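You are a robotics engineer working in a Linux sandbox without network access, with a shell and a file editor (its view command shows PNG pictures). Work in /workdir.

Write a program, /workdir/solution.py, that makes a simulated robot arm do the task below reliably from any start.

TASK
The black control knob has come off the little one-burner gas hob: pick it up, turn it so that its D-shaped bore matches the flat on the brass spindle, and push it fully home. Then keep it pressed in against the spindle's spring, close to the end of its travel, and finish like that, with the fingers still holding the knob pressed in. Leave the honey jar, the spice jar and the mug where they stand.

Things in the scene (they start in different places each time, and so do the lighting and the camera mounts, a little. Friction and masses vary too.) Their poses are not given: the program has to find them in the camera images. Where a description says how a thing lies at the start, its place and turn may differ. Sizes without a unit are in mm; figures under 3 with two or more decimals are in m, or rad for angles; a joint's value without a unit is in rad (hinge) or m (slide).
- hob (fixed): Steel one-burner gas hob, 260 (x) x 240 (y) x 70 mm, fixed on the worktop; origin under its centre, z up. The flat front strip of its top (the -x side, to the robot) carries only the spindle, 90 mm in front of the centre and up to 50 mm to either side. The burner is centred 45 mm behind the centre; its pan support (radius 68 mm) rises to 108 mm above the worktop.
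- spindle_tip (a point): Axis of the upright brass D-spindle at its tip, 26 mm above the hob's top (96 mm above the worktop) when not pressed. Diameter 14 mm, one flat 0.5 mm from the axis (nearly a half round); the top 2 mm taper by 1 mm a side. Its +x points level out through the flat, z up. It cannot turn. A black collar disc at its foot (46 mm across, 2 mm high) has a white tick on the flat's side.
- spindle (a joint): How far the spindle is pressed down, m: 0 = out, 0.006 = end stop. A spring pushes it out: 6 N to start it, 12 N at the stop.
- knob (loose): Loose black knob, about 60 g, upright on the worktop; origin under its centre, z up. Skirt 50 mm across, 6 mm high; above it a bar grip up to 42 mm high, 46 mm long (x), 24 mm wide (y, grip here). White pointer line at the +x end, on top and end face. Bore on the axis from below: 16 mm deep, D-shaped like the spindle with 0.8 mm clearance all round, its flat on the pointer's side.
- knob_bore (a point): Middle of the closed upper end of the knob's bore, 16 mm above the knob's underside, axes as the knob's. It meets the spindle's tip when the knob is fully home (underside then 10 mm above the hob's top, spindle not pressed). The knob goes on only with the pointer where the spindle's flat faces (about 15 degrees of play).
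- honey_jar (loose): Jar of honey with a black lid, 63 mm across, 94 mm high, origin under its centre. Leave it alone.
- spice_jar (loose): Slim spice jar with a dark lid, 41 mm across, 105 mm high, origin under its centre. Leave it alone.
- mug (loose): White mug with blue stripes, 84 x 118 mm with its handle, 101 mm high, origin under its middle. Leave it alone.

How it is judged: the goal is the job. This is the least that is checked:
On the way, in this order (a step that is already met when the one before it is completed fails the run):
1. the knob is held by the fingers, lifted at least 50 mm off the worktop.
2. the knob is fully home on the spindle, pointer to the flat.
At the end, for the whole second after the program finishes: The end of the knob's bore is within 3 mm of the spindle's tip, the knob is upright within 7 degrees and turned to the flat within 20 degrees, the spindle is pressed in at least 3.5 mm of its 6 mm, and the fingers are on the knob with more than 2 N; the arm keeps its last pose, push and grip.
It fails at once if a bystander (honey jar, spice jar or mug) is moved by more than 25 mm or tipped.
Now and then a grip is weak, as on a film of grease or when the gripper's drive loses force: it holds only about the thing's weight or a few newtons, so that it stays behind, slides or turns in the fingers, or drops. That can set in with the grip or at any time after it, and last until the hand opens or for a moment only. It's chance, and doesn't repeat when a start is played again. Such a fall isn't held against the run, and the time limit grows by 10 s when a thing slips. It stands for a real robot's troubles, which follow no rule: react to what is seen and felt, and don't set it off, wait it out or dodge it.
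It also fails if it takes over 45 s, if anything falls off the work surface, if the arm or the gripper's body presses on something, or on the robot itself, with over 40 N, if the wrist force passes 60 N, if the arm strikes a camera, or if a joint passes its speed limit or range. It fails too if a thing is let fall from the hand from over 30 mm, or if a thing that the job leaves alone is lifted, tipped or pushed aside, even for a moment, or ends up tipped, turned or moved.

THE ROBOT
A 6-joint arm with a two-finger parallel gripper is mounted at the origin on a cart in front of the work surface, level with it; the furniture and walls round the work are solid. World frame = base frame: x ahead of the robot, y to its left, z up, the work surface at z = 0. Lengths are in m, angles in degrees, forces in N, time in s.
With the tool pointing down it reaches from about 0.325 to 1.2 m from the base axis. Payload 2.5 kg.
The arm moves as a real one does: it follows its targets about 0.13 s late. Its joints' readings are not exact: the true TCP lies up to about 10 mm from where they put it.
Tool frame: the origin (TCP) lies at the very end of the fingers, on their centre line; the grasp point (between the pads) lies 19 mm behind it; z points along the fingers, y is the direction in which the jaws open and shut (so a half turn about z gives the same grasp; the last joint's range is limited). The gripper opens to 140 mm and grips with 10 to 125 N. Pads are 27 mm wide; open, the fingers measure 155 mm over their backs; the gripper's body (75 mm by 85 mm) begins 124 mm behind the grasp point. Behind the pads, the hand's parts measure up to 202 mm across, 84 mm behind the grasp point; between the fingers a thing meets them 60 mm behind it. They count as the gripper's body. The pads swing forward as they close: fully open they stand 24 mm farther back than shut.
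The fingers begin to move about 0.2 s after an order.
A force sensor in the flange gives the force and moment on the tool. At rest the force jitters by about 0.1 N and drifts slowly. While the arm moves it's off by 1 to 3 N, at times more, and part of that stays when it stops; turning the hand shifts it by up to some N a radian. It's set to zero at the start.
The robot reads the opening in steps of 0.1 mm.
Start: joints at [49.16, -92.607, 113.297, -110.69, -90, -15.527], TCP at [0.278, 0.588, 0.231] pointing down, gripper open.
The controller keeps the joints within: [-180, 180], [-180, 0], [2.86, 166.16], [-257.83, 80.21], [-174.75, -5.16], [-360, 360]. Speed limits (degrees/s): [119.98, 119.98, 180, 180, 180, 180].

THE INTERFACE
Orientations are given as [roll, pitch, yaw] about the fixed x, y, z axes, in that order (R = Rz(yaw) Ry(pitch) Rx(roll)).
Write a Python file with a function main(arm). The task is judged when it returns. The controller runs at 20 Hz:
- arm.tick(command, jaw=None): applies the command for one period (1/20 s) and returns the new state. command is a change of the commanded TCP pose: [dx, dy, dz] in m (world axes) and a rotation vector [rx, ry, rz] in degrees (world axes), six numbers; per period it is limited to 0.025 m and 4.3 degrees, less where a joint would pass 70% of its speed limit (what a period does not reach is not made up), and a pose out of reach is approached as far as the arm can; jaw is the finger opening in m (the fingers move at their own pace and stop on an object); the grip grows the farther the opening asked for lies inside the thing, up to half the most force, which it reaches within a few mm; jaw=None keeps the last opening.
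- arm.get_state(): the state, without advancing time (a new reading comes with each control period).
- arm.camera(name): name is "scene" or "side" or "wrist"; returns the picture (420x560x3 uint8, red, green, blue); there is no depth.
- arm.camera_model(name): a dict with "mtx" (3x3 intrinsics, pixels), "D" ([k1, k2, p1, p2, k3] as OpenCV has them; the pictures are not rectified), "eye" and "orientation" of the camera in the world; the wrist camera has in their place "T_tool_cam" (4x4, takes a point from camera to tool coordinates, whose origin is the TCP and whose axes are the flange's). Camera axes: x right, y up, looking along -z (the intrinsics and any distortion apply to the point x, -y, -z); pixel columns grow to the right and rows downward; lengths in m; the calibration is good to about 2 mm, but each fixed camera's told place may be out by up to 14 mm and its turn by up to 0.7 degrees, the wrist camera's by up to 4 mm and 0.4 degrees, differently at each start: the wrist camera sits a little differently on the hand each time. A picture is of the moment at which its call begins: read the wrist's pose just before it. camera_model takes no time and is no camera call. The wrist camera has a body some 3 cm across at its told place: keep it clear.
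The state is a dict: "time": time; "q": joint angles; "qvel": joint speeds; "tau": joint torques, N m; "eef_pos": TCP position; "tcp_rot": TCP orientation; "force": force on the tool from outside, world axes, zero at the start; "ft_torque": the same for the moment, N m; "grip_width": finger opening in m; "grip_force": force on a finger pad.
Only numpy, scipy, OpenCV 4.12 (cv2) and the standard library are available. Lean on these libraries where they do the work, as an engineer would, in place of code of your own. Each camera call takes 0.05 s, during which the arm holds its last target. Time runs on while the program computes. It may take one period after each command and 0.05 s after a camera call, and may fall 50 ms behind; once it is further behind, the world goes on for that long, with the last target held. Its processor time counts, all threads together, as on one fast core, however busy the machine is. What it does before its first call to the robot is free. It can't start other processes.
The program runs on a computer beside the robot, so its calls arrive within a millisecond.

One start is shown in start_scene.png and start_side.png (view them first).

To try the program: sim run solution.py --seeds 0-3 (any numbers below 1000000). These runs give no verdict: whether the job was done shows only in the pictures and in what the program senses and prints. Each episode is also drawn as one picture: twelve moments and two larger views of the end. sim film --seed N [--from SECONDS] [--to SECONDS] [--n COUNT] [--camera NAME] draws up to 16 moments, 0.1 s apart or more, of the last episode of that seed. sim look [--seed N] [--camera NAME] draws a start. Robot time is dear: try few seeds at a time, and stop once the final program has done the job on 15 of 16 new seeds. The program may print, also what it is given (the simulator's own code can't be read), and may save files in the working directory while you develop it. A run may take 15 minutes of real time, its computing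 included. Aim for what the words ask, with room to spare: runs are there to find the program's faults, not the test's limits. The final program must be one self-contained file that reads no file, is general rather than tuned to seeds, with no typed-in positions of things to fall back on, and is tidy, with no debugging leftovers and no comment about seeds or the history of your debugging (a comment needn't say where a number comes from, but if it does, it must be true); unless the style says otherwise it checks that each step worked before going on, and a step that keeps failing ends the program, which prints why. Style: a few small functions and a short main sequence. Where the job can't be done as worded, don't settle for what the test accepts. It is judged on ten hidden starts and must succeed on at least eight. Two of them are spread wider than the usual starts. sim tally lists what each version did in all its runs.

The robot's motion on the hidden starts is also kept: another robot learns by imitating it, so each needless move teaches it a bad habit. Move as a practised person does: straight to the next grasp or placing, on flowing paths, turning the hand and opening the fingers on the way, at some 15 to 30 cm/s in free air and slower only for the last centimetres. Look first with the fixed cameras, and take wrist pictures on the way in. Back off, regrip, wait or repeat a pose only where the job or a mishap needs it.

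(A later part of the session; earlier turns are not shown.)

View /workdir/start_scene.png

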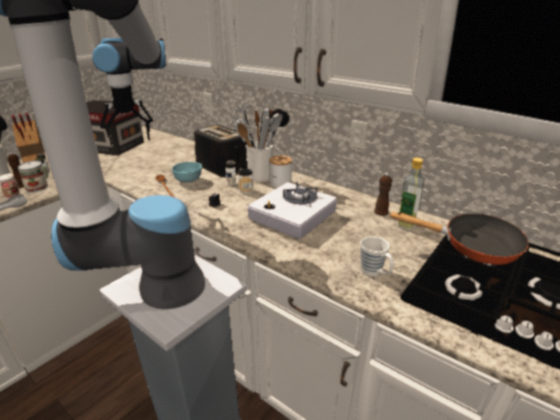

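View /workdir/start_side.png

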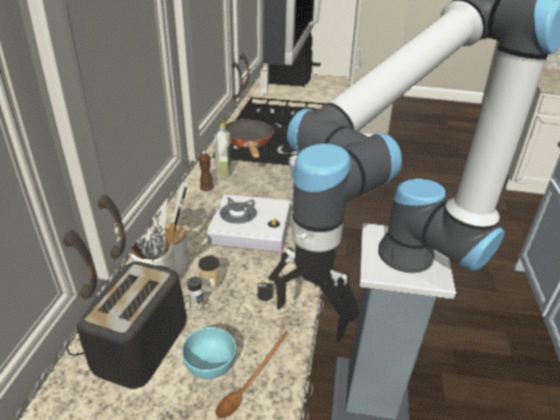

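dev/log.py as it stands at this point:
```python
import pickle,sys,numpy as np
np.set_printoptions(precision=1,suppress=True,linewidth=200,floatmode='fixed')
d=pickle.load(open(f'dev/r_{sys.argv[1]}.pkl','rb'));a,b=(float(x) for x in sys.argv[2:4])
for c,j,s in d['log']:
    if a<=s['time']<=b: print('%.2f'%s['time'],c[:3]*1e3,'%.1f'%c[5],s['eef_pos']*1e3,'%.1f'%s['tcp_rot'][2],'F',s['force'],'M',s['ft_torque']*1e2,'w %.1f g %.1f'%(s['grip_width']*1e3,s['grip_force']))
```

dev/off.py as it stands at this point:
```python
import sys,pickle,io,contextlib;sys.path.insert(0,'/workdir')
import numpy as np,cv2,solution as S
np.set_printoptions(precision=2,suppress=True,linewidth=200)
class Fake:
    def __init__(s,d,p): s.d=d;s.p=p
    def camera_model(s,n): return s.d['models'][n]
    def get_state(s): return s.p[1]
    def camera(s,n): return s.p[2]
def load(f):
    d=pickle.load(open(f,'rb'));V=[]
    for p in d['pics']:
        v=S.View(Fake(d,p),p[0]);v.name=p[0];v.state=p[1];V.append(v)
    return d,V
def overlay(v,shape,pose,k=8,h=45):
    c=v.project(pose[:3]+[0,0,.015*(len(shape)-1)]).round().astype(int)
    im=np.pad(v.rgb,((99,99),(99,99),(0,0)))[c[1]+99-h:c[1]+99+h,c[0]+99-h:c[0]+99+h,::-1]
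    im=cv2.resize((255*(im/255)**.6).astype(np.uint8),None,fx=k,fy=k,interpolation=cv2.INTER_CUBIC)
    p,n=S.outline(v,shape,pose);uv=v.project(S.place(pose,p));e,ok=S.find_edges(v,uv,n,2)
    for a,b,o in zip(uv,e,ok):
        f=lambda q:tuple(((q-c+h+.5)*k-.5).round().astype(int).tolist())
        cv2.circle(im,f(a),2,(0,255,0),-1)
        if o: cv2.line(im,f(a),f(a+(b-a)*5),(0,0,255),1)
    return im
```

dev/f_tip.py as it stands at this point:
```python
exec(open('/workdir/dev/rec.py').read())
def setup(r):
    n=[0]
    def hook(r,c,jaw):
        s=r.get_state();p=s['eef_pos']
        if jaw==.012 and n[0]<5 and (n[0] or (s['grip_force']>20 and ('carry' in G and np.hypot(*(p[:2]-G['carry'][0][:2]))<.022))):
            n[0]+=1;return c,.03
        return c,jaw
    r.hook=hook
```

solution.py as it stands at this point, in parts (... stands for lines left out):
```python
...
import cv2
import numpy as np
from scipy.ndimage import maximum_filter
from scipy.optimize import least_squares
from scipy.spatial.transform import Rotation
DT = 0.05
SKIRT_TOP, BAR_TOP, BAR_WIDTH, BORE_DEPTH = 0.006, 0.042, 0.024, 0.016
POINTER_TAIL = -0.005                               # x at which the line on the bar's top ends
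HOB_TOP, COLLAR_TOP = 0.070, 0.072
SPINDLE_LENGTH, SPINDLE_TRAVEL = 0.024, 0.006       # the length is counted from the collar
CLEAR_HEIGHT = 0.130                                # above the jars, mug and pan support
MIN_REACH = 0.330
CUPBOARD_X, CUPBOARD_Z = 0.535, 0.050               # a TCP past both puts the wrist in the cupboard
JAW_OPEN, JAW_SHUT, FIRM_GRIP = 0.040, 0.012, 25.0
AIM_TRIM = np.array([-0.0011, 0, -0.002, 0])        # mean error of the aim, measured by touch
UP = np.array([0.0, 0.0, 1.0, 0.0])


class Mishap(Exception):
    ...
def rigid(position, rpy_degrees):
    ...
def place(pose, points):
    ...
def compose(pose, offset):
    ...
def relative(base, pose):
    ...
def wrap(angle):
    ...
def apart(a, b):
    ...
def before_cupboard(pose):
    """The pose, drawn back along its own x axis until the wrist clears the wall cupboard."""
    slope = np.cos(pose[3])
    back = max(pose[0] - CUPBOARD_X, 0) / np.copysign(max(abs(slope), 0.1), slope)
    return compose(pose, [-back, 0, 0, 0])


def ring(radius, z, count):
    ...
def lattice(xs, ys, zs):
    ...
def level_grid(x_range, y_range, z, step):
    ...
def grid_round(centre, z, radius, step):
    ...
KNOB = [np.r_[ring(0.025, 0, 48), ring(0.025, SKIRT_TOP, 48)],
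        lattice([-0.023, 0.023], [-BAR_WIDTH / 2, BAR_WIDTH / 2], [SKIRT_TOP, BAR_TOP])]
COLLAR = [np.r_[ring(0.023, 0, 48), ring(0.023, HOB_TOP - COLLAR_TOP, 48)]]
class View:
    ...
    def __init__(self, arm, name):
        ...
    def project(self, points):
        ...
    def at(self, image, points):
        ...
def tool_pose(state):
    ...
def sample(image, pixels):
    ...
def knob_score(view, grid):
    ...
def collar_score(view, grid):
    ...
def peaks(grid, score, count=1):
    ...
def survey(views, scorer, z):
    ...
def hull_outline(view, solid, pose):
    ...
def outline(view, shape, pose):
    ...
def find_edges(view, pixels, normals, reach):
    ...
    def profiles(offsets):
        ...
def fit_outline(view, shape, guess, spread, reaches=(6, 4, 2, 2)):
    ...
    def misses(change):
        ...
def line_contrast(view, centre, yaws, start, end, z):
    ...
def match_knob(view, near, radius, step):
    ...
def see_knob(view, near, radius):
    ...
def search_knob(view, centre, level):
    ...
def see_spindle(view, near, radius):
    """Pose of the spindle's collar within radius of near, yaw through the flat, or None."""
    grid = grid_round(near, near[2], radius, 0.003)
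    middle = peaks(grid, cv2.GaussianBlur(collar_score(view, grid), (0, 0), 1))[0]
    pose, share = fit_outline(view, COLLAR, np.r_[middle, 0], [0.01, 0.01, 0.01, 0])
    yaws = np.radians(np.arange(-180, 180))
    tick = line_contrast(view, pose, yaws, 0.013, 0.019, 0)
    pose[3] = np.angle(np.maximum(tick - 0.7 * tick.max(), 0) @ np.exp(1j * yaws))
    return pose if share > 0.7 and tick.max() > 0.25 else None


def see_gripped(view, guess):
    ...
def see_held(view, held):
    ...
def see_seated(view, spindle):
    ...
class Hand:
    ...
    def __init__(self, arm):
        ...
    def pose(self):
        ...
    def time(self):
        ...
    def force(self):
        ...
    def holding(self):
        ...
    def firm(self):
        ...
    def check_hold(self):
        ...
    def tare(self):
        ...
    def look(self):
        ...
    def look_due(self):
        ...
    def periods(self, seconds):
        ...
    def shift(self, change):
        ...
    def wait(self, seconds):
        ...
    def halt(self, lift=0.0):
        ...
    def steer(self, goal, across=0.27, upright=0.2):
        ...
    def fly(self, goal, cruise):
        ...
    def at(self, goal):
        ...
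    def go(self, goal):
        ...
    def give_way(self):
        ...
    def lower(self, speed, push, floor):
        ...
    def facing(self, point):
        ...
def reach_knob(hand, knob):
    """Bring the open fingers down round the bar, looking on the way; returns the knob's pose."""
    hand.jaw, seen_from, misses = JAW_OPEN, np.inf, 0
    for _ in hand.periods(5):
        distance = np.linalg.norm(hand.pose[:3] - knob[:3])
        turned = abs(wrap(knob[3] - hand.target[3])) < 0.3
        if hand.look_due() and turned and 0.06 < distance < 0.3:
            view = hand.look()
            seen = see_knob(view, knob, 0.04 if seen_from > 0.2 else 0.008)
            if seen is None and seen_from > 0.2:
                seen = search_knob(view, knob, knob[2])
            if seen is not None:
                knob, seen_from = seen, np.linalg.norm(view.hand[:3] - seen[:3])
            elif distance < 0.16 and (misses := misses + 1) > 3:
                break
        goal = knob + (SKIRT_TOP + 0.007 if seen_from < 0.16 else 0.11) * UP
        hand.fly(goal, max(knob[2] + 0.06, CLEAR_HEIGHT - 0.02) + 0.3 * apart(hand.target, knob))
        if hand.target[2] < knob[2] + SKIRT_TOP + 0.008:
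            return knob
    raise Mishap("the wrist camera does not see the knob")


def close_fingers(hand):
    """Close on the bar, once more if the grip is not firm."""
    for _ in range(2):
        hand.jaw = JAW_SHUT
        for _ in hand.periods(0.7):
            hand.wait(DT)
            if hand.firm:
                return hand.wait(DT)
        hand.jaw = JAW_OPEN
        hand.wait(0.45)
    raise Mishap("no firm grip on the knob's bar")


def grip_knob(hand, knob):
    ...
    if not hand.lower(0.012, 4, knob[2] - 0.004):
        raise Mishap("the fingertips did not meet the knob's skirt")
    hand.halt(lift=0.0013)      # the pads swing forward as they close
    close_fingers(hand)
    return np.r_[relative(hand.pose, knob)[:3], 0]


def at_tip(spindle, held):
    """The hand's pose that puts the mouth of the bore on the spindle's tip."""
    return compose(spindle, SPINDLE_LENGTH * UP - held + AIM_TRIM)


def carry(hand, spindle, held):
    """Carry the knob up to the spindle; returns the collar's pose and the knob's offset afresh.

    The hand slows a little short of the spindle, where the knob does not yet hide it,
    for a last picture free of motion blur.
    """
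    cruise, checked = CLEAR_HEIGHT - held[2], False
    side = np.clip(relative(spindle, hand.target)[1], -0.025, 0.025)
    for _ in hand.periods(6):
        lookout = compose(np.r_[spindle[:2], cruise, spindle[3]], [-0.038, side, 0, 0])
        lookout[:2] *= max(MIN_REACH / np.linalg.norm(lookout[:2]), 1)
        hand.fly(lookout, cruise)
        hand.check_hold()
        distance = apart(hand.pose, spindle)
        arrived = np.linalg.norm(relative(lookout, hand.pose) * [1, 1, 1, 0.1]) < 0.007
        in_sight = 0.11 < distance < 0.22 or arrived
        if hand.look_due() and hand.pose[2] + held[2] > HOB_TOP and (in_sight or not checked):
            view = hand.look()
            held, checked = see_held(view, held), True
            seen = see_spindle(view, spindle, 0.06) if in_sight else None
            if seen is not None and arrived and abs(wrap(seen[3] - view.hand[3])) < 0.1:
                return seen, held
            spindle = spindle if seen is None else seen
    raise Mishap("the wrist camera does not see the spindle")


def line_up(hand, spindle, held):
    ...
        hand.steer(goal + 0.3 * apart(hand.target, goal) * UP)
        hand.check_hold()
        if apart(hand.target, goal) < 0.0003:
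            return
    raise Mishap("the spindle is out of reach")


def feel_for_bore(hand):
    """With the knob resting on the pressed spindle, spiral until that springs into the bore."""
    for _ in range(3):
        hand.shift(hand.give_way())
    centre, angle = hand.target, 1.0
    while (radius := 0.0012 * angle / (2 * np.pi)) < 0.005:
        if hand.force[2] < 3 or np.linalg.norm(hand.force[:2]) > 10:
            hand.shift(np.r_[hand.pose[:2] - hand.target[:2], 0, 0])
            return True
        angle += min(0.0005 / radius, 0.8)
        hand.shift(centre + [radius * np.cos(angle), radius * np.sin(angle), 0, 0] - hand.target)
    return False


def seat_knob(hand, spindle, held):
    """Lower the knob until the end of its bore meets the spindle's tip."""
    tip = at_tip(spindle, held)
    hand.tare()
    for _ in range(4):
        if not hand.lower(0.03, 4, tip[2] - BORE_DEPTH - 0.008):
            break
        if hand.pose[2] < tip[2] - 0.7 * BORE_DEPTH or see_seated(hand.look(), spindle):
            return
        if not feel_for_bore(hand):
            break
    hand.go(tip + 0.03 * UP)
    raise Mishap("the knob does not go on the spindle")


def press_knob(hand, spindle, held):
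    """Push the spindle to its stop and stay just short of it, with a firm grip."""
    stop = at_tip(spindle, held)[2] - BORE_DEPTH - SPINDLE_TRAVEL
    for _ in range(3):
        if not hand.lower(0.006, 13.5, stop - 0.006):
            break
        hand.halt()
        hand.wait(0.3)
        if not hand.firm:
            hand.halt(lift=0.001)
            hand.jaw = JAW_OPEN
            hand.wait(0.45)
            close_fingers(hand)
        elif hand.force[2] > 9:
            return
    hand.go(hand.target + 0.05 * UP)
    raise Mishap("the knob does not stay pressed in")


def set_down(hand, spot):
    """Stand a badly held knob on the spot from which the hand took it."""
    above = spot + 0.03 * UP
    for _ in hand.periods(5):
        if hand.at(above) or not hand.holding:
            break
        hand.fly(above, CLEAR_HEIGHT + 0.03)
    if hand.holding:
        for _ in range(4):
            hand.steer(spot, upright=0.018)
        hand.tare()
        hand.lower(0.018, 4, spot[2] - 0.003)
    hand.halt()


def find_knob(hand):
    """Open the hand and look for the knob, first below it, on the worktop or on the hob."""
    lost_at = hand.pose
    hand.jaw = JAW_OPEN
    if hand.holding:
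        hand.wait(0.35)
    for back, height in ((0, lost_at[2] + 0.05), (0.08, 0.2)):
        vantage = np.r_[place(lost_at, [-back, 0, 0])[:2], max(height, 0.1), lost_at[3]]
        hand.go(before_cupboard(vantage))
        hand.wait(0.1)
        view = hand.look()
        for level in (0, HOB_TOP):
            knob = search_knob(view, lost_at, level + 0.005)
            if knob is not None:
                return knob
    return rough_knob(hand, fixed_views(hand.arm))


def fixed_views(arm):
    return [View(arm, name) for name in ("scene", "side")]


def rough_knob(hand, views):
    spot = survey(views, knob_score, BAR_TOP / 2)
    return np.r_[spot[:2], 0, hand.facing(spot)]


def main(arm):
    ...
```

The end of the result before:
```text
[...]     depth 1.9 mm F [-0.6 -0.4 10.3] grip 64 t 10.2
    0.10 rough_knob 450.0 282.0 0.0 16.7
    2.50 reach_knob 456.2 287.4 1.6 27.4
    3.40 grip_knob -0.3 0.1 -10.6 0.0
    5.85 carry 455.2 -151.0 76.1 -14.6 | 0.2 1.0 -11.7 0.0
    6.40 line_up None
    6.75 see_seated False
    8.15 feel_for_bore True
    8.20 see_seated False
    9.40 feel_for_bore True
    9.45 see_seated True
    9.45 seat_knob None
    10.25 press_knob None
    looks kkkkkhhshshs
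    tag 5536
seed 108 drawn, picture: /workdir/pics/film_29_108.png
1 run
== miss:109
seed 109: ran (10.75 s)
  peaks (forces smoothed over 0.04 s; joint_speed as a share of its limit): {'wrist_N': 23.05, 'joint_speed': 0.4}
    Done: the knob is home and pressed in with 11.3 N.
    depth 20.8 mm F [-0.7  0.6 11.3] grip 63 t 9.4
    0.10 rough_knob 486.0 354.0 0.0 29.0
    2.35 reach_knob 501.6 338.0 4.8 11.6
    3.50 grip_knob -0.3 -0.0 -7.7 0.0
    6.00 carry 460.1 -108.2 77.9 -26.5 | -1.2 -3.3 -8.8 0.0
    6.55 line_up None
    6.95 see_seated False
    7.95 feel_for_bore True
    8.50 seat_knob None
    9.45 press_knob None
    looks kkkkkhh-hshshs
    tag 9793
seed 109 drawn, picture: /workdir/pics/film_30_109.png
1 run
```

```bash
cd /workdir; python3 dev/log.py 5536 6.0 10.3 | awk 'NR%2==0'; python3 - <<'E'
import sys;sys.path.insert(0,'dev')
from off import *
d,V=load('dev/r_5536.pkl');sp=[x for n,t,x in d['out'] if n=='carry'][0][0];print(sp*1e3);o=[]
for v in V[-3:]:
    h=np.r_[sp[:2],sp[2]+.005,v.hand[3]];p,s=S.fit_outline(v,S.KNOB,h,[.005,.005,.002,0],(4,2,2));print(p*1e3,s,S.see_gripped(v,h));o.append(overlay(v,S.KNOB,p,5,60))
cv2.imwrite('dev/show.png',np.hstack(o))
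E
```

View /workdir/dev/show.png

View /workdir/pics/film_29_108.png

```text
6.05 [ 6.0 -7.4 -2.7] 0.1 [ 430.0 -121.9  134.6] -15.2 F [ 0.4 -0.5 -0.6] M [ 9.1 11.9  1.7] w 22.2 g 60.9
6.15 [ 3.9 -4.8 -2.6] 0.0 [ 438.9 -133.2  128.7] -14.8 F [ 1.5 -2.2 -1.3] M [-11.5  -5.3   1.3] w 22.2 g 60.9
6.25 [ 0.9 -1.1 -1.7] 0.0 [ 447.4 -143.8  123.4] -14.7 F [ 2.4 -2.6 -1.5] M [-25.2 -15.8   0.9] w 22.2 g 60.9
6.35 [ 0.2 -0.3 -0.6] 0.0 [ 451.6 -149.2  119.3] -14.6 F [ 1.7 -2.3 -1.1] M [-16.8 -10.2   1.4] w 22.2 g 60.9
6.45 [-0.0  0.0 -1.5] 0.0 [ 453.0 -150.9  117.1] -14.6 F [ 1.8 -2.0  0.0] M [-12.0  -4.6   2.1] w 29.4 g 0.0
6.55 [-0.0  0.0 -1.5] 0.0 [ 453.5 -151.4  115.1] -14.6 F [ 2.0 -2.1  0.4] M [-8.5 -4.4  1.1] w 30.0 g 0.0
6.65 [-0.0  0.0 -1.5] 0.0 [ 453.6 -151.5  112.3] -14.6 F [ 1.4 -1.6  0.3] M [-8.8 -2.4  0.9] w 30.0 g 0.0
6.80 [-0.0  0.0  0.0] 0.0 [ 453.8 -151.7  108.6] -14.6 F [ 0.1 -0.6  8.0] M [44.5 52.3  2.6] w 20.7 g 63.9
6.90 [-0.1  0.1  0.0] 0.0 [ 453.8 -151.7  107.9] -14.6 F [-0.4 -0.3  8.7] M [55.7 70.3  1.5] w 20.7 g 64.0
7.00 [-0.3 -0.0  0.0] 0.0 [ 453.8 -151.6  107.8] -14.6 F [-0.1 -0.8  8.9] M [35.6 60.9  1.7] w 20.7 g 64.0
7.10 [ 0.1 -0.4  0.0] 0.0 [ 453.7 -151.7  107.9] -14.6 F [ 1.9 -0.1  8.7] M [60.4 -3.1  1.4] w 20.7 g 64.0
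7.20 [0.5 0.1 0.0] 0.0 [ 453.7 -152.0  107.8] -14.6 F [0.3 1.8 9.0] M [135.4  36.2   1.7] w 20.7 g 64.0
7.30 [0.2 0.4 0.0] 0.0 [ 454.0 -151.9  107.6] -14.6 F [-3.8  1.5  9.2] M [119.9 189.5   3.5] w 20.7 g 64.0
7.40 [-0.2  0.4  0.0] 0.0 [ 454.3 -151.6  107.5] -14.6 F [-5.7 -2.7  9.2] M [-28.5 267.5   4.6] w 20.7 g 64.1
7.50 [-0.5  0.2  0.0] 0.0 [ 454.3 -151.1  107.7] -14.6 F [-3.9 -4.9  9.1] M [-115.0  199.8    2.7] w 20.7 g 64.1
7.60 [-0.5 -0.2  0.0] 0.0 [ 454.0 -150.9  107.9] -14.6 F [ 0.1 -5.6  8.7] M [-138.5   50.2    2.0] w 20.7 g 64.0
7.70 [-0.3 -0.4  0.0] 0.0 [ 453.5 -150.9  108.2] -14.6 F [ 4.5 -2.9  8.5] M [ -41.2 -118.4    1.9] w 20.7 g 64.0
7.80 [-0.0 -0.5  0.0] 0.0 [ 453.1 -151.2  108.2] -14.6 F [ 7.0 -0.3  8.3] M [  63.6 -210.4    2.1] w 20.7 g 64.1
7.90 [ 0.2 -0.4  0.0] 0.0 [ 452.9 -152.1  108.2] -14.6 F [ 6.0 -0.1  8.2] M [  61.7 -185.7    1.2] w 20.7 g 64.1
8.00 [ 0.4 -0.3  0.0] 0.0 [ 452.9 -152.6  108.0] -14.6 F [4.7 5.5 8.5] M [ 270.7 -128.4    3.1] w 20.7 g 64.1
8.10 [ 0.5 -0.0  0.0] 0.0 [ 453.2 -152.7  107.6] -14.6 F [0.9 8.1 8.6] M [366.3  17.6   4.2] w 20.7 g 64.1
8.25 [-0.1  0.4  0.0] 0.0 [ 453.4 -152.5  107.4] -14.6 F [-0.9  5.0  9.0] M [249.7  91.8   4.7] w 20.7 g 64.1
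8.35 [-0.1  0.2  0.0] 0.0 [ 453.3 -152.3  107.6] -14.6 F [-0.5  1.2  8.7] M [123.4  71.4   3.7] w 20.7 g 64.1
8.45 [-0.3 -0.0  0.0] 0.0 [ 453.3 -152.2  107.8] -14.6 F [ 0.2 -1.2  8.4] M [36.2 43.6  3.4] w 20.7 g 64.1
8.55 [ 0.1 -0.4  0.0] 0.0 [ 453.2 -152.3  107.9] -14.6 F [ 2.1 -0.7  8.3] M [ 47.2 -22.8   2.2] w 20.7 g 64.1
8.65 [0.5 0.1 0.0] 0.0 [ 453.2 -152.4  107.8] -14.6 F [1.1 2.6 8.5] M [174.6   2.4   1.8] w 20.7 g 64.2
8.75 [0.2 0.4 0.0] 0.0 [ 453.5 -152.4  107.6] -14.6 F [-2.7  2.1  8.7] M [153.7 149.0   3.9] w 20.7 g 64.1
8.85 [-0.2  0.4  0.0] 0.0 [ 453.9 -152.0  107.5] -14.6 F [-3.1 -0.6  8.7] M [ 50.1 167.0   3.2] w 20.7 g 64.1
8.95 [-0.5  0.2  0.0] 0.0 [ 453.9 -151.6  107.8] -14.6 F [-1.3 -3.6  8.6] M [-71.1  97.1   1.3] w 20.7 g 64.1
9.05 [-0.5 -0.2  0.0] 0.0 [ 453.6 -151.3  108.1] -14.6 F [ 3.0 -4.3  8.3] M [-90.8 -59.1   2.1] w 20.7 g 64.1
9.15 [-0.3 -0.4  0.0] 0.0 [ 453.1 -151.3  108.2] -14.6 F [ 6.6 -1.6  7.8] M [   0.4 -204.8    2.6] w 20.7 g 64.1
9.25 [-0.0 -0.5  0.0] 0.0 [ 452.7 -151.8  108.3] -14.6 F [9.0 0.2 7.8] M [  67.9 -305.2    1.9] w 20.7 g 64.0
9.35 [ 0.2 -0.4  0.0] 0.0 [ 452.6 -152.5  108.3] -14.6 F [9.5 4.4 7.9] M [ 226.3 -329.9    0.7] w 20.7 g 64.0
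9.50 [ 0.3  0.3 -0.3] 0.0 [ 453.0 -152.5  107.9] -14.6 F [3.9 4.5 8.5] M [229.7 -98.3   3.8] w 20.7 g 64.1
9.60 [ 0.0  0.2 -0.3] 0.0 [ 453.2 -152.3  107.5] -14.6 F [0.8 1.3 8.7] M [106.5   7.3   2.4] w 20.7 g 64.1
9.70 [-0.1  0.1 -0.3] 0.0 [ 453.3 -152.2  107.1] -14.6 F [-0.1 -0.8  9.3] M [28.5 45.0  3.6] w 20.7 g 64.2
9.80 [-0.1  0.0 -0.3] 0.0 [ 453.3 -152.1  106.6] -14.6 F [-0.3 -2.1  9.7] M [-4.4 48.7  2.0] w 20.7 g 64.2
9.90 [-0.1  0.0 -0.3] 0.0 [ 453.3 -152.1  106.1] -14.6 F [-3.0 -0.4 16.6] M [ 58.0 142.8   4.5] w 20.7 g 64.8
10.00 [0.0 0.0 0.0] 0.0 [ 453.2 -152.1  106.2] -14.6 F [-0.4 -1.2 11.7] M [18.2 59.9  3.3] w 20.7 g 64.5
10.10 [0.0 0.0 0.0] 0.0 [ 453.2 -152.1  106.7] -14.6 F [ 0.8 -2.4  9.6] M [-17.7  20.0   2.6] w 20.7 g 64.2
10.20 [0.0 0.0 0.0] 0.0 [ 453.2 -152.1  106.8] -14.6 F [ 1.2 -2.6  9.3] M [-27.4   9.8   2.3] w 20.7 g 64.2
[ 455.23 -151.04   76.11 -255.05]
[ 454.33 -150.66   76.03 -255.06] 0.3157894736842105 None
[ 454.24 -151.55   77.7  -254.72] 0.49122807017543857 None
[ 453.85 -151.63   74.37 -254.79] 0.30357142857142855 [ 0.45 -0.15  0.07 -0.25]
```

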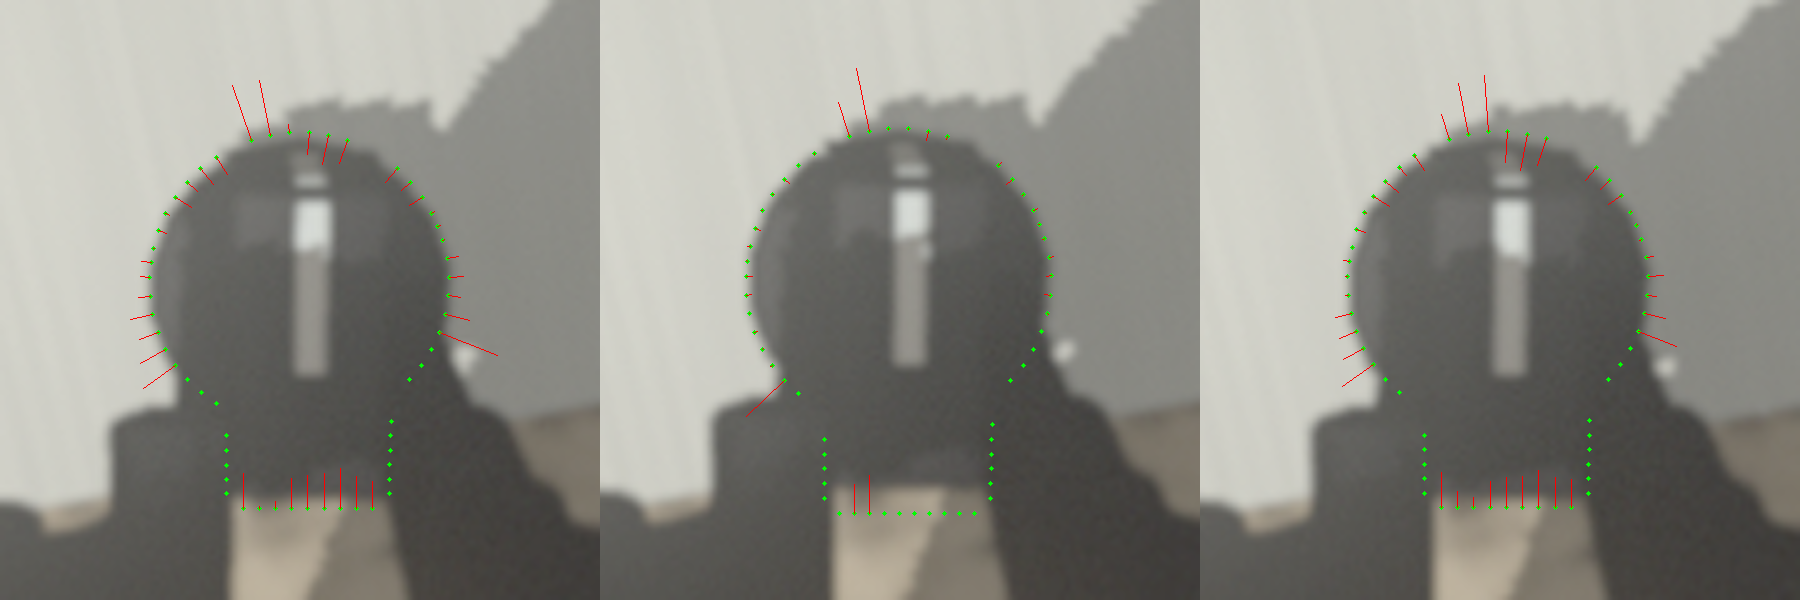

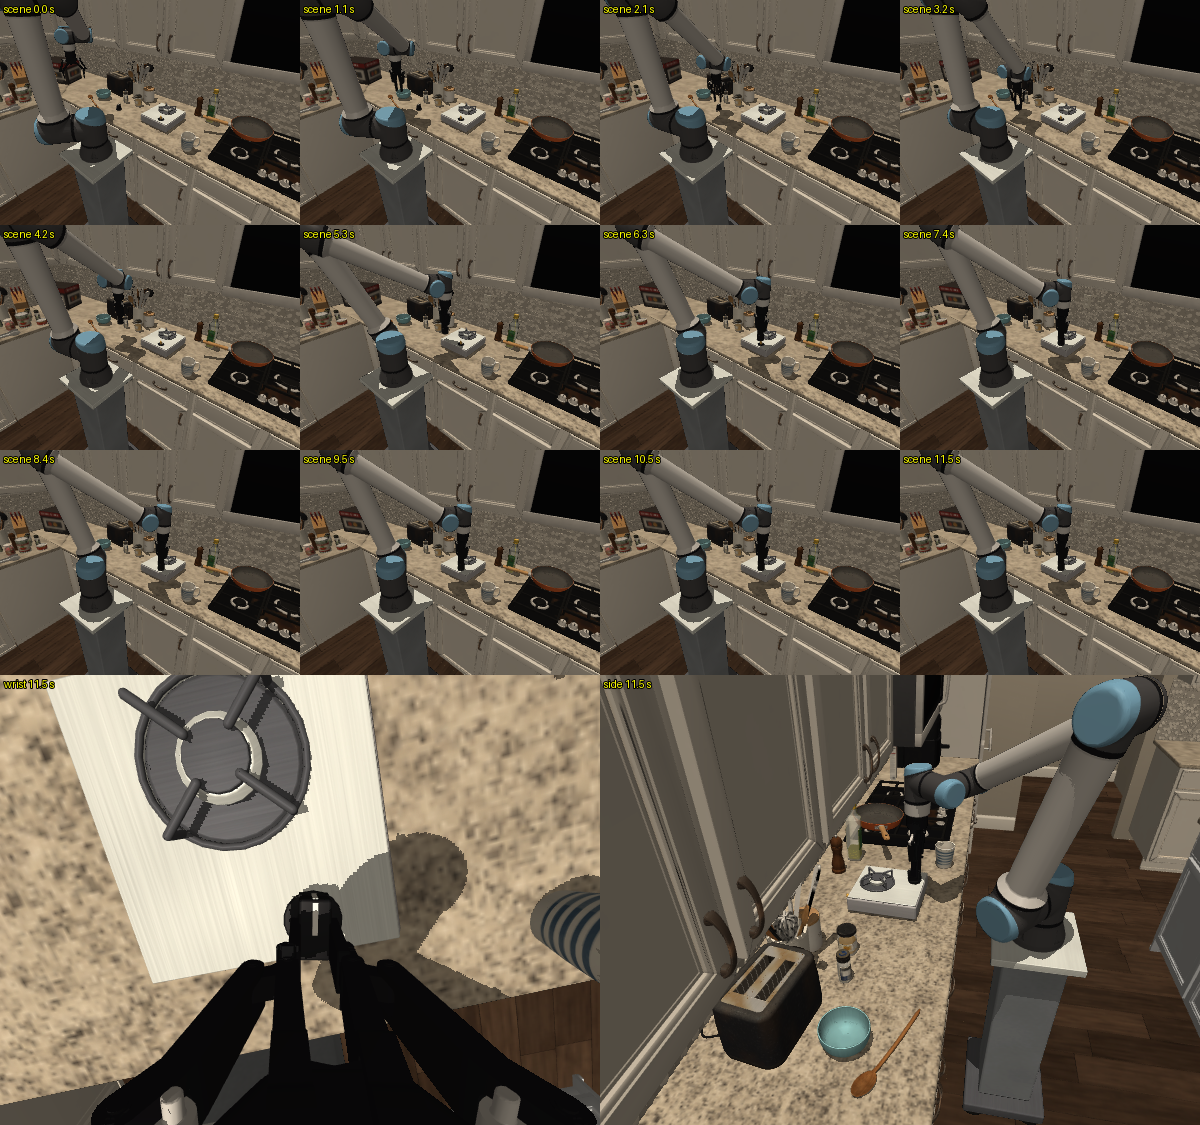

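```bash
cd /workdir; python3 - <<'E'
import sys,glob;sys.path.insert(0,'dev')
from off import *
o=[]
for f in sorted(glob.glob('dev/r_*.pkl')):
  d,V=load(f)
  c=[(t,x) for n,t,x in d.get('out',[]) if n=='carry']
  if not c: continue
  t,sp=c[-1];sp=sp[0] if isinstance(sp,tuple) else sp
  for v in V:
    if v.state['time']>t+.1:
      h=np.r_[sp[:2],sp[2]+.005,v.hand[3]];p,s=S.fit_outline(v,S.KNOB,h,[.002,.002,.002,0],(4,2,2));print(f,S.relative(h,p)*1e3,round(s,2))
      if '9793' in f: cv2.imwrite('dev/show.png',overlay(v,S.KNOB,p,5,70))
E
```

View /workdir/dev/show.png

```text
dev/r_0104.pkl [-0.49 -0.18 -3.79  0.  ] 0.55
dev/r_1318.pkl [-1.06  0.17 -4.35  0.  ] 0.6
dev/r_3678.pkl [-0.87 -0.3  -6.89  0.  ] 0.48
dev/r_4678.pkl [-0.53  0.39 -4.3   0.  ] 0.65
dev/r_4826.pkl [-0.66  0.07 -5.65  0.  ] 0.62
dev/r_5377.pkl [-0.67  0.32  2.28  0.  ] 0.52
dev/r_5536.pkl [-0.92  0.14 -4.98  0.  ] 0.3
dev/r_5536.pkl [-0.81 -0.74 -3.38  0.  ] 0.49
dev/r_5536.pkl [-1.14 -0.9  -6.64  0.  ] 0.29
dev/r_5840.pkl [ 0.32 -0.25 -4.05  0.  ] 0.55
dev/r_6898.pkl [-0.95  0.2  -4.4   0.  ] 0.6
dev/r_9060.pkl [-0.65 -0.14 -5.49  0.  ] 0.54
dev/r_9793.pkl [ 0.13 -1.12  1.22  0.  ] 0.22
```

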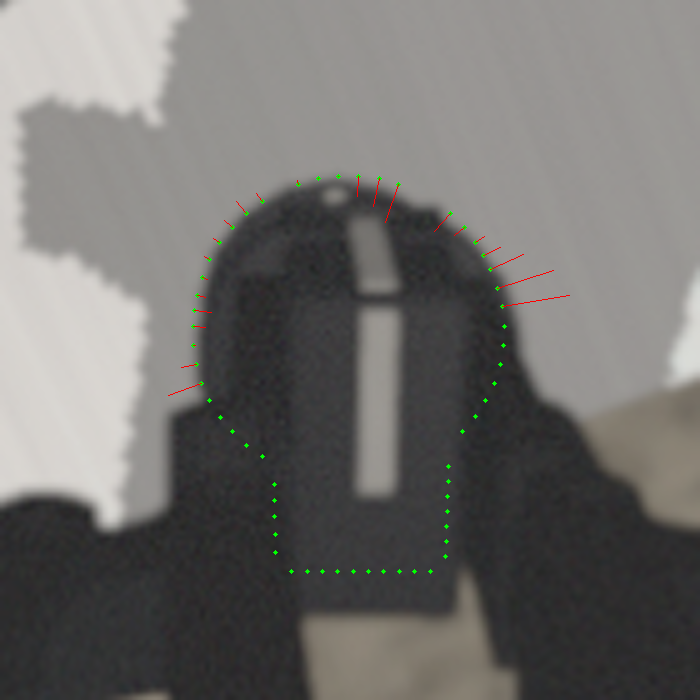

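```bash
cd /workdir; python3 dev/log.py 9793 6.8 8.1 | awk 'NR%3==0'; python3 - <<'E'
s=open('solution.py').read()
def rep(a,b,new):
    global s
    i=s.index(a);j=s.index(b,i);s=s[:i]+new+s[j:]
def sub(a,b):
    global s
    assert a in s,a
    s=s.replace(a,b)
sub("share > 0.7 and tick","share > 0.55 and tick")
sub("SKIRT_TOP + 0.007 if","SKIRT_TOP + 0.008 if")
sub("knob[2] + SKIRT_TOP + 0.008:","knob[2] + SKIRT_TOP + 0.009:")
sub('"the wrist camera does not see the knob"','"the wrist camera sees no upright knob"')
rep('def close_fingers','def at_tip','''def open_fingers(hand):
    hand.jaw = JAW_OPEN
    hand.wait(0.4)


def close_fingers(hand):
    """Close on the bar, once more if the grip is not firm."""
    for _ in range(2):
        hand.jaw = JAW_SHUT
        for _ in hand.periods(0.7):
            hand.wait(DT)
            if hand.firm:
                hand.wait(DT)
                return
        open_fingers(hand)
    raise Mishap("no firm grip on the knob's bar")


def grip_deep(hand, floor):
    """Lower the open fingers to the skirt and close them just above it, so that they can push."""
    if not hand.lower(0.012, 4, floor):
        raise Mishap("the fingertips did not meet the knob's skirt")
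    hand.halt(lift=0.0013)      # the pads swing forward as they close
    close_fingers(hand)


def grip_knob(hand, knob):
    """Grip the standing knob; returns its offset in the hand."""
    for _ in range(3):
        hand.steer(knob, upright=0.012)
    hand.tare()
    grip_deep(hand, knob[2] - 0.006)
    return np.r_[relative(hand.pose, knob)[:3], 0]


''')
sub("cruise, checked = CLEAR_HEIGHT - held[2], False","cruise, short, checked = CLEAR_HEIGHT - held[2], 0.038, False")
sub("[-0.038, side, 0, 0]","[-short, side, 0, 0]")
sub("0.11 < distance < 0.22 or","0.11 < distance < 0.2 or")
sub('''            if seen is not None and arrived and abs(wrap(seen[3] - view.hand[3])) < 0.1:
                return seen, held
            spindle = spindle if seen is None else seen
''','''            if seen is not None:
                spindle = seen
                if arrived and abs(wrap(seen[3] - view.hand[3])) < 0.1:
                    return spindle, held
            elif arrived:
                short = 0.065
''')
rep('def feel_for_bore','def set_down','''def feel_for_bore(hand):
    """Spiral over the pressed spindle until it springs into the bore or holds the knob sideways."""
    for _ in range(3):
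        hand.shift(hand.give_way())
    centre, angle = hand.target, 1.0
    while (radius := 0.0012 * angle / (2 * np.pi)) < 0.005:
        if hand.force[2] < 3 or np.linalg.norm(hand.force[:2]) > 10:
            hand.shift(np.r_[hand.pose[:2] - hand.target[:2], 0, 0])
            return True
        angle += min(0.0005 / radius, 0.8)
        hand.shift(centre + [radius * np.cos(angle), radius * np.sin(angle), 0, 0] - hand.target)
    return False


def seat_knob(hand, spindle, held):
    """Lower the knob until the end of its bore meets the spindle's tip.

    An early contact is a miss, unless the knob has slid down in the fingers: then it is
    seen to be home, or the spindle is felt in the bore twice running.
    """
    tip, caught = at_tip(spindle, held), 0
    hand.tare()
    for _ in range(4):
        if not hand.lower(0.03, 4, tip[2] - BORE_DEPTH - 0.014):
            break
        if hand.pose[2] < tip[2] - 0.7 * BORE_DEPTH or caught == 2 or see_seated(hand.look(), spindle):
            return
        if not feel_for_bore(hand):
            break
        caught = caught + 1 if hand.force[2] > 3 else 0
    hand.go(tip + 0.03 * UP)
    raise Mishap("the knob does not go on the spindle")


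def press_knob(hand, spindle, held):
    """Push the spindle to its stop and stay just short of it, with a firm, deep grip."""
    stop = at_tip(spindle, held)[2] - BORE_DEPTH - SPINDLE_TRAVEL
    for _ in range(3):
        if not hand.lower(0.006, 13.5, stop - 0.009):
            break
        hand.halt()
        hand.wait(0.3)
        if not hand.firm or hand.pose[2] > stop + 0.006:
            hand.halt(lift=SPINDLE_TRAVEL)      # or the spring would throw the knob
            open_fingers(hand)
            grip_deep(hand, stop)
        elif hand.force[2] > 9:
            return
    hand.go(hand.target + 0.05 * UP)
    raise Mishap("the knob does not stay pressed in")


''')
sub('''    hand.jaw = JAW_OPEN
    if hand.holding:
        hand.wait(0.35)
''','''    if hand.holding:
        open_fingers(hand)
    hand.jaw = JAW_OPEN
''')
open('solution.py','w').write(s)
E
cat > dev/f_cup.py <<'E'
exec(open('/workdir/dev/rec.py').read())
def setup(r):
    n=[0];f=NS['see_held']
    def sh(*a):
        n[0]+=1
        if n[0]==1: raise NS['Mishap']('injected shift')
        NS['CUPBOARD_X']=.535
        return f(*a)
    NS['see_held']=sh
    g=NS['rough_knob']
    def rk(*a):
        k=g(*a);NS['CUPBOARD_X']=k[0]-.05;return k
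    NS['rough_knob']=rk
E
sed 's/<.022/<.012/' dev/f_tip.py > dev/f_tip2.py
for m in cup:104 tip:108 tip2:110 ; do echo == $m; sim run dev/f_${m%:*}.py --seeds ${m#*:} 2>&1 | grep -v -e printed; done; python3 dev/log.py 3344 1.5 12 | awk 'NR%3==0' | cut -c1-95
```

```text
6.90 [-0.0  0.0 -1.5] 0.0 [ 462.5 -107.9  108.2] -26.5 F [1.5 2.1 5.2] M [19.2 23.9  0.3] w 22.2 g 61.6
7.10 [-0.0  0.0  0.0] 0.0 [ 462.8 -108.1  105.2] -26.5 F [0.6 2.9 8.1] M [50.6 66.9  0.9] w 22.2 g 61.9
7.25 [-0.2 -0.3  0.0] 0.0 [ 462.7 -108.0  105.2] -26.5 F [1.3 2.7 8.3] M [35.5 38.6 -0.9] w 22.2 g 61.9
7.40 [0.5 0.1 0.0] 0.0 [ 462.7 -108.5  105.2] -26.5 F [1.1 3.5 8.1] M [55.8 36.2  0.7] w 22.2 g 61.9
7.55 [-0.0  0.5  0.0] 0.0 [ 463.7 -108.7  105.3] -26.5 F [1.3 0.6 8.2] M [-31.3  42.4   1.1] w 22.2 g 61.9
7.70 [-0.5  0.2  0.0] 0.0 [ 463.9 -107.7  105.4] -26.5 F [2.7 0.3 8.0] M [-43.9 -20.8   0.8] w 22.2 g 61.9
7.85 [-0.4 -0.3  0.0] 0.0 [ 462.8 -107.0  105.4] -26.5 F [3.1 1.9 7.5] M [  7.5 -42.9  -2.3] w 22.2 g 61.9
8.00 [ 0.1  0.3 -1.5] 0.0 [ 461.5 -106.3  104.6] -26.5 F [2.7 7.8 0.9] M [226.0 -34.4  -3.1] w 22.1 g 61.4
== cup:104
seed 104: ran (19.85 s)
  peaks (forces smoothed over 0.04 s; joint_speed as a share of its limit): {'wrist_N': 29.96, 'joint_speed': 0.39}
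    5.3 s: injected shift; trying again.
    Done: the knob is home and pressed in with 10.9 N.
    depth 20.2 mm F [ 0.1  0.1 10.9] grip 28 t 18.6
    0.10 rough_knob 492.0 372.0 0.0 32.1
    3.05 reach_knob 510.2 384.6 6.2 30.7
    4.40 grip_knob -0.3 0.0 -6.4 0.0
    8.80 set_down None
    10.25 find_knob 510.6 385.7 7.1 30.2
    12.00 reach_knob 510.3 386.2 6.9 29.7
    13.40 grip_knob -0.3 0.0 -5.8 0.0
    16.05 carry 464.8 -75.1 78.9 -32.6 | -0.1 1.3 -8.1 0.0
    16.60 line_up None
    17.50 seat_knob None
    18.55 press_knob None
    looks kkkkkkkkkkkkhhshshs
    tag 3344
seed 104 drawn, picture: /workdir/pics/film_31_104.png
1 run
== tip:108
seed 108: ran (15.4 s)
  peaks (forces smoothed over 0.04 s; joint_speed as a share of its limit): {'wrist_N': 17.64, 'joint_speed': 0.41}
    Done: the knob is home and pressed in with 11.1 N.
    depth 21.4 mm F [-1.   0.6 11.1] grip 65 t 14.1
    0.10 rough_knob 450.0 282.0 0.0 16.7
    2.50 reach_knob 456.2 287.4 1.6 27.4
    3.50 grip_knob -0.3 0.1 -10.5 0.0
    5.95 carry 455.2 -151.1 75.9 -14.8 | 0.4 0.9 -11.7 0.0
    6.50 line_up None
    6.85 see_seated False
    8.50 feel_for_bore True
    8.55 see_seated True
    8.55 seat_knob None
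    14.10 press_knob None
    looks kkkkkhhshshs
    tag 5536
seed 108 drawn, picture: /workdir/pics/film_32_108.png
1 run
== tip2:110
seed 110: ran (13.05 s)
  peaks (forces smoothed over 0.04 s; joint_speed as a share of its limit): {'wrist_N': 21.37, 'joint_speed': 0.37}
    Done: the knob is home and pressed in with 10.9 N.
    depth 21.9 mm F [-0.8  0.6 10.9] grip 65 t 11.8
    0.10 rough_knob 474.0 246.0 0.0 17.2
    2.50 reach_knob 476.4 269.5 5.1 4.1
    3.80 grip_knob -0.3 -0.0 -7.0 0.0
    5.85 carry 437.4 -76.1 79.4 -17.1 | 0.3 0.7 -7.0 0.0
    6.40 line_up None
    6.80 see_seated True
    6.80 seat_knob None
    11.75 press_knob None
    looks kkkkkhhshs
    tag 0901
seed 110 drawn, picture: /workdir/pics/film_33_110.png
1 run
1.65 [ 1.2 -1.2 -6.7] -0.3 [437.7 350.0 134.8] 30.9 F [ 0.1 -0.7  1.0] M [-9.0 -2.5  0.3] w 40.
1.80 [  0.0   0.0 -10.0] -0.0 [441.9 345.6 117.5] 30.2 F [ 0.3 -0.8  1.3] M [-4.7 -5.7 -0.9] w 
2.00 [  0.0  -0.2 -10.0] 0.1 [442.3 344.6  87.3] 30.3 F [ 0.2 -1.7  0.6] M [-1.5 -2.4  0.2] w 4
2.20 [ 2.1  1.2 -7.4] 0.1 [441.8 343.7  51.4] 30.5 F [-1.4 -2.4 -0.9] M [-8.7 12.6  0.2] w 40.0
2.35 [ 8.2  4.9 -0.9] 0.0 [447.9 347.3  36.2] 30.7 F [-1.8 -2.0 -1.0] M [-11.8  17.9  -0.5] w 4
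2.55 [ 8.4  5.1 -0.1] -0.0 [473.3 362.3  30.7] 30.7 F [-1.9 -1.8 -0.1] M [-8.5 14.2 -0.8] w 40.
2.70 [ 3.5  2.1 -0.0] -0.0 [495.1 375.4  30.2] 30.7 F [ 0.1  0.0 -0.2] M [  7.0 -13.7  -1.0] w 
2.85 [ 0.4  0.2 -2.5] -0.0 [507.3 382.7  29.7] 30.7 F [ 0.3 -0.8  0.4] M [  4.4 -10.6   0.4] w 
3.00 [ 0.0  0.0 -1.0] -0.0 [509.8 384.3  24.9] 30.7 F [-0.6 -0.8 -0.5] M [-0.1 -2.5 -1.4] w 40.
3.15 [ 0.0  0.0 -0.6] -0.0 [510.0 384.5  21.3] 30.7 F [-0.7 -0.8  0.4] M [-2.2 -0.2 -0.3] w 40.
3.30 [ 0.0 -0.0 -0.6] 0.0 [510.1 384.6  19.4] 30.7 F [-0.5 -0.7  0.1] M [-2.2  0.5 -0.8] w 40.0
3.45 [ 0.0 -0.0 -0.6] 0.0 [510.1 384.6  17.6] 30.7 F [-0.2 -0.8  0.4] M [-2.2 -0.0 -1.5] w 40.0
3.60 [ 0.0  0.0 -0.6] 0.0 [510.1 384.6  15.8] 30.7 F [-0.2 -1.1 -0.2] M [-0.3 -0.7  0.4] w 40.0
3.75 [ 0.0  0.0 -0.6] 0.0 [510.1 384.6  14.0] 30.7 F [-0.2 -1.0 -0.0] M [-2.7 -0.2 -0.7] w 40.0
3.90 [ 0.0  0.0 -0.6] 0.0 [510.1 384.6  12.2] 30.7 F [-0.3 -0.7  0.5] M [-2.9 -0.8 -0.3] w 40.0
4.05 [0.0 0.0 2.8] 0.0 [510.7 384.8  11.0] 30.7 F [-3.5 -1.8 16.9] M [-63.2 104.6  -1.6] w 40.0
4.20 [0.0 0.0 0.0] 0.0 [510.2 384.6  12.1] 30.7 F [-0.9 -0.7  0.2] M [-0.9  0.1 -2.2] w 40.0 g 
4.35 [0.0 0.0 0.0] 0.0 [510.5 384.8  12.7] 30.7 F [-0.3 -0.2  1.7] M [ 8.9 -1.5 -0.8] w 22.2 g 
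4.50 [-4.1 -2.4  5.6] 0.0 [509.5 384.1  13.3] 30.7 F [ 0.6 -0.6 -2.3] M [  9.1 -16.0   0.5] w 2
4.65 [-10.3  -6.1   1.5] 0.0 [498.3 377.4  25.4] 30.7 F [ 1.2  0.8 -0.4] M [ 12.9 -24.5  -0.6] 
4.80 [-8.1 -4.8  0.2] 0.0 [472.1 361.9  33.6] 30.7 F [-0.4 -1.0  0.8] M [-4.9  4.7  0.1] w 22.2
4.95 [-3.2 -1.9  2.8] -0.9 [447.2 347.3  34.9] 30.6 F [-1.3 -1.1 -1.5] M [-12.0  14.0  -0.2] w 
5.10 [ 0.0  0.0 10.0] -3.7 [435.5 340.5  43.2] 27.8 F [-1.2 -1.5 -2.7] M [-8.7 11.3  0.9] w 22.
5.25 [-0.1 -3.5 10.0] -3.7 [434.5 339.3  68.7] 18.8 F [-1.1 -0.2 -1.6] M [12.0 -0.7 -0.8] w 22.
5.45 [ 0.7 -1.0 10.0] -1.9 [434.5 329.6 102.2] 6.8 F [-1.3 -1.0 -2.3] M [-8.0  3.9 -0.3] w 22.2
5.60 [1.8 6.1 8.0] 0.9 [436.2 327.5 128.5] 1.9 F [-0.8 -2.6 -1.4] M [-26.7   2.8  -0.4] w 22.2 
5.75 [ 0.3  1.0 -0.4] 3.6 [440.7 338.1 151.6] 3.7 F [-0.7 -0.7  0.6] M [11.9 -4.2 -1.1] w 22.2 
5.90 [ 0.0  0.1 -8.8] 3.7 [442.2 343.3 153.0] 12.6 F [-0.2 -0.2  1.8] M [ 1.7 -1.9 -0.3] w 22.2
6.05 [  0.0   0.0 -10.0] 1.8 [442.4 344.2 131.5] 22.9 F [-0.5 -0.4 -0.3] M [-1.7 -1.4  0.1] w 2
6.20 [  0.0   0.0 -10.0] 0.2 [442.2 344.2 102.1] 28.8 F [-0.8 -0.7 -0.7] M [-1.6 -0.4  0.8] w 2
6.35 [ 0.0  0.0 -7.7] 0.0 [442.1 344.2  72.2] 30.3 F [ 0.2 -1.2 -1.1] M [-1.6 -3.1 -0.3] w 22.2
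6.50 [ 4.1  2.4 -1.1] 0.0 [442.3 344.4  49.9] 30.6 F [-2.2 -1.2 -2.0] M [-12.6  15.8  -0.8] w 2
6.65 [10.3  6.1 -0.1] 0.0 [453.4 351.1  43.4] 30.7 F [-2.4 -1.8 -0.9] M [-14.2  21.6  -1.2] w 2
6.80 [ 7.0  4.1 -0.0] 0.0 [479.2 366.2  42.7] 30.7 F [-0.0 -0.9 -0.6] M [ 2.0 -8.8 -0.6] w 22.2
6.95 [ 1.5  0.9 -0.0] 0.0 [500.7 378.9  42.5] 30.7 F [ 0.8  0.2 -0.6] M [ 11.6 -21.2  -1.3] w 2
7.10 [ 0.2  0.1 -0.9] 0.0 [508.6 383.6  41.6] 30.7 F [-0.7 -1.0 -0.4] M [ 2.5 -6.1 -1.0] w 22.2
7.25 [-0.0 -0.0 -0.9] 0.0 [509.9 384.4  39.0] 30.7 F [-0.5 -1.1 -0.9] M [-0.6 -2.3 -0.1] w 22.2
7.40 [-0.0  0.0 -0.9] 0.0 [510.0 384.5  36.3] 30.7 F [-0.7 -0.9 -0.6] M [-1.8 -0.6 -1.0] w 22.2
7.55 [-0.0 -0.0 -0.9] 0.0 [510.0 384.5  33.6] 30.7 F [-0.5 -0.9 -0.6] M [-2.7  0.6 -0.6] w 22.2
7.70 [ 0.0  0.0 -0.9] 0.0 [510.0 384.5  30.9] 30.7 F [-0.3 -1.1 -0.7] M [-2.5 -0.9 -1.1] w 22.2
7.85 [-0.0  0.0 -0.9] 0.0 [510.0 384.5  28.2] 30.7 F [-0.5 -0.6 -0.7] M [-1.9 -1.2 -1.0] w 22.2
8.00 [-0.0 -0.0 -0.9] 0.0 [510.0 384.5  25.5] 30.7 F [-0.6 -1.2 -0.4] M [-1.9 -0.6 -0.9] w 22.2
8.15 [-0.0 -0.0 -0.9] 0.0 [510.0 384.5  22.8] 30.7 F [-0.4 -0.9 -0.7] M [-1.7  0.4  0.5] w 22.2
8.30 [ 0.0  0.0 -0.9] 0.0 [510.0 384.5  20.1] 30.7 F [-0.6 -0.7 -0.6] M [-2.6 -0.5 -0.3] w 22.2
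8.45 [-0.0 -0.0 -0.9] 0.0 [510.0 384.5  17.4] 30.7 F [-0.7 -1.2 -0.7] M [-1.6  0.8 -0.4] w 22.2
8.60 [ 0.0  0.0 -0.9] 0.0 [510.0 384.5  14.7] 30.7 F [-0.6 -1.0 -0.5] M [-1.9 -0.3 -0.3] w 22.2
8.75 [ 0.0  0.0 -0.9] 0.0 [510.4 384.7  12.4] 30.7 F [-6.9 -3.9 26.9] M [-101.0  231.2    0.5] 
8.90 [0.0 0.0 0.0] 0.0 [510.9 384.9  12.6] 30.7 F [ 0.5 -0.4  3.4] M [  9.5 -27.4  -0.5] w 22.2
9.05 [0.0 0.0 0.0] 0.0 [510.2 384.6  12.5] 30.7 F [-0.4 -0.9  0.3] M [-1.9  0.7 -1.8] w 32.0 g 
9.20 [0.0 0.0 0.0] 0.0 [510.1 384.5  12.5] 30.7 F [-0.4 -0.7  0.3] M [-1.3 -0.1  0.3] w 40.0 g 
9.35 [-6.2 -3.7  7.0] 0.0 [507.3 382.8  15.8] 30.7 F [ 0.8  0.2 -1.5] M [  9.5 -19.3  -1.8] w 4
9.50 [-10.9  -6.4   0.7] 0.0 [491.0 373.0  29.7] 30.7 F [1.3 0.6 1.0] M [  8.3 -18.1   0.5] w 4
9.65 [-6.7 -4.0  0.1] 0.0 [462.7 356.4  34.4] 30.7 F [-0.3 -1.0 -0.0] M [-8.6  8.8  0.1] w 40.0
9.80 [-0.5 -0.3  8.5] 0.0 [442.0 344.2  38.3] 30.7 F [-1.6 -1.1 -1.2] M [-14.4  19.5   0.5] w 4
9.95 [1.0 0.6 9.9] 0.0 [438.2 341.9  59.2] 30.7 F [-1.0 -1.7 -0.7] M [-4.4  4.8  0.1] w 40.0 g 
10.10 [0.1 0.1 2.5] 0.0 [441.5 343.6  85.9] 30.7 F [-0.5 -1.4  1.5] M [ 0.6 -3.5 -0.4] w 40.0 g
10.30 [0.1 0.9 2.8] -0.2 [442.1 344.0  97.3] 30.7 F [-0.2 -1.1 -0.5] M [-3.8 -2.4  0.3] w 40.0 
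10.45 [0.0 0.1 3.8] -0.0 [441.7 344.9 105.1] 30.4 F [-0.2 -1.1 -0.7] M [-1.0  1.7 -1.0] w 40.0 
10.65 [ 0.0  0.0 -4.6] -0.0 [442.4 345.9 116.4] 30.2 F [-0.1 -0.8  0.7] M [-1.2 -0.4 -0.7] w 40
10.80 [  0.0   0.0 -10.0] -0.0 [442.5 346.1 104.4] 30.1 F [-0.4 -0.9  1.5] M [-1.6 -1.2 -1.6] w
11.00 [  0.0  -0.0 -10.0] 0.0 [442.4 345.9  75.4] 30.1 F [-0.3 -1.1  0.8] M [-1.8 -2.4 -0.4] w 
11.20 [ 4.1  2.4 -4.4] 0.2 [443.1 346.4  41.4] 30.2 F [-1.7 -1.0 -1.2] M [-10.8  13.2  -0.6] w 
11.35 [10.3  6.1 -0.1] 0.0 [453.5 352.6  31.8] 30.5 F [-2.1 -1.5 -0.7] M [-13.2  20.8  -1.3] w 
11.55 [ 7.0  4.2 -0.0] -0.2 [482.8 369.6  30.2] 30.4 F [-1.7 -0.9 -0.5] M [-4.8  8.3 -1.3] w 40
11.70 [ 1.5  0.9 -0.0] -0.0 [501.1 380.5  30.1] 29.9 F [-0.0 -0.1  0.1] M [  7.8 -16.3  -0.6] w
11.85 [ 0.2  0.1 -2.0] -0.0 [508.9 385.2  28.8] 29.7 F [-0.4 -0.4  0.7] M [ 2.0 -6.8 -1.5] w 40
12.00 [ 0.0  0.0 -0.6] -0.0 [510.1 386.0  23.9] 29.7 F [-1.1 -0.7  0.0] M [-1.2 -0.8 -0.4] w 40
```

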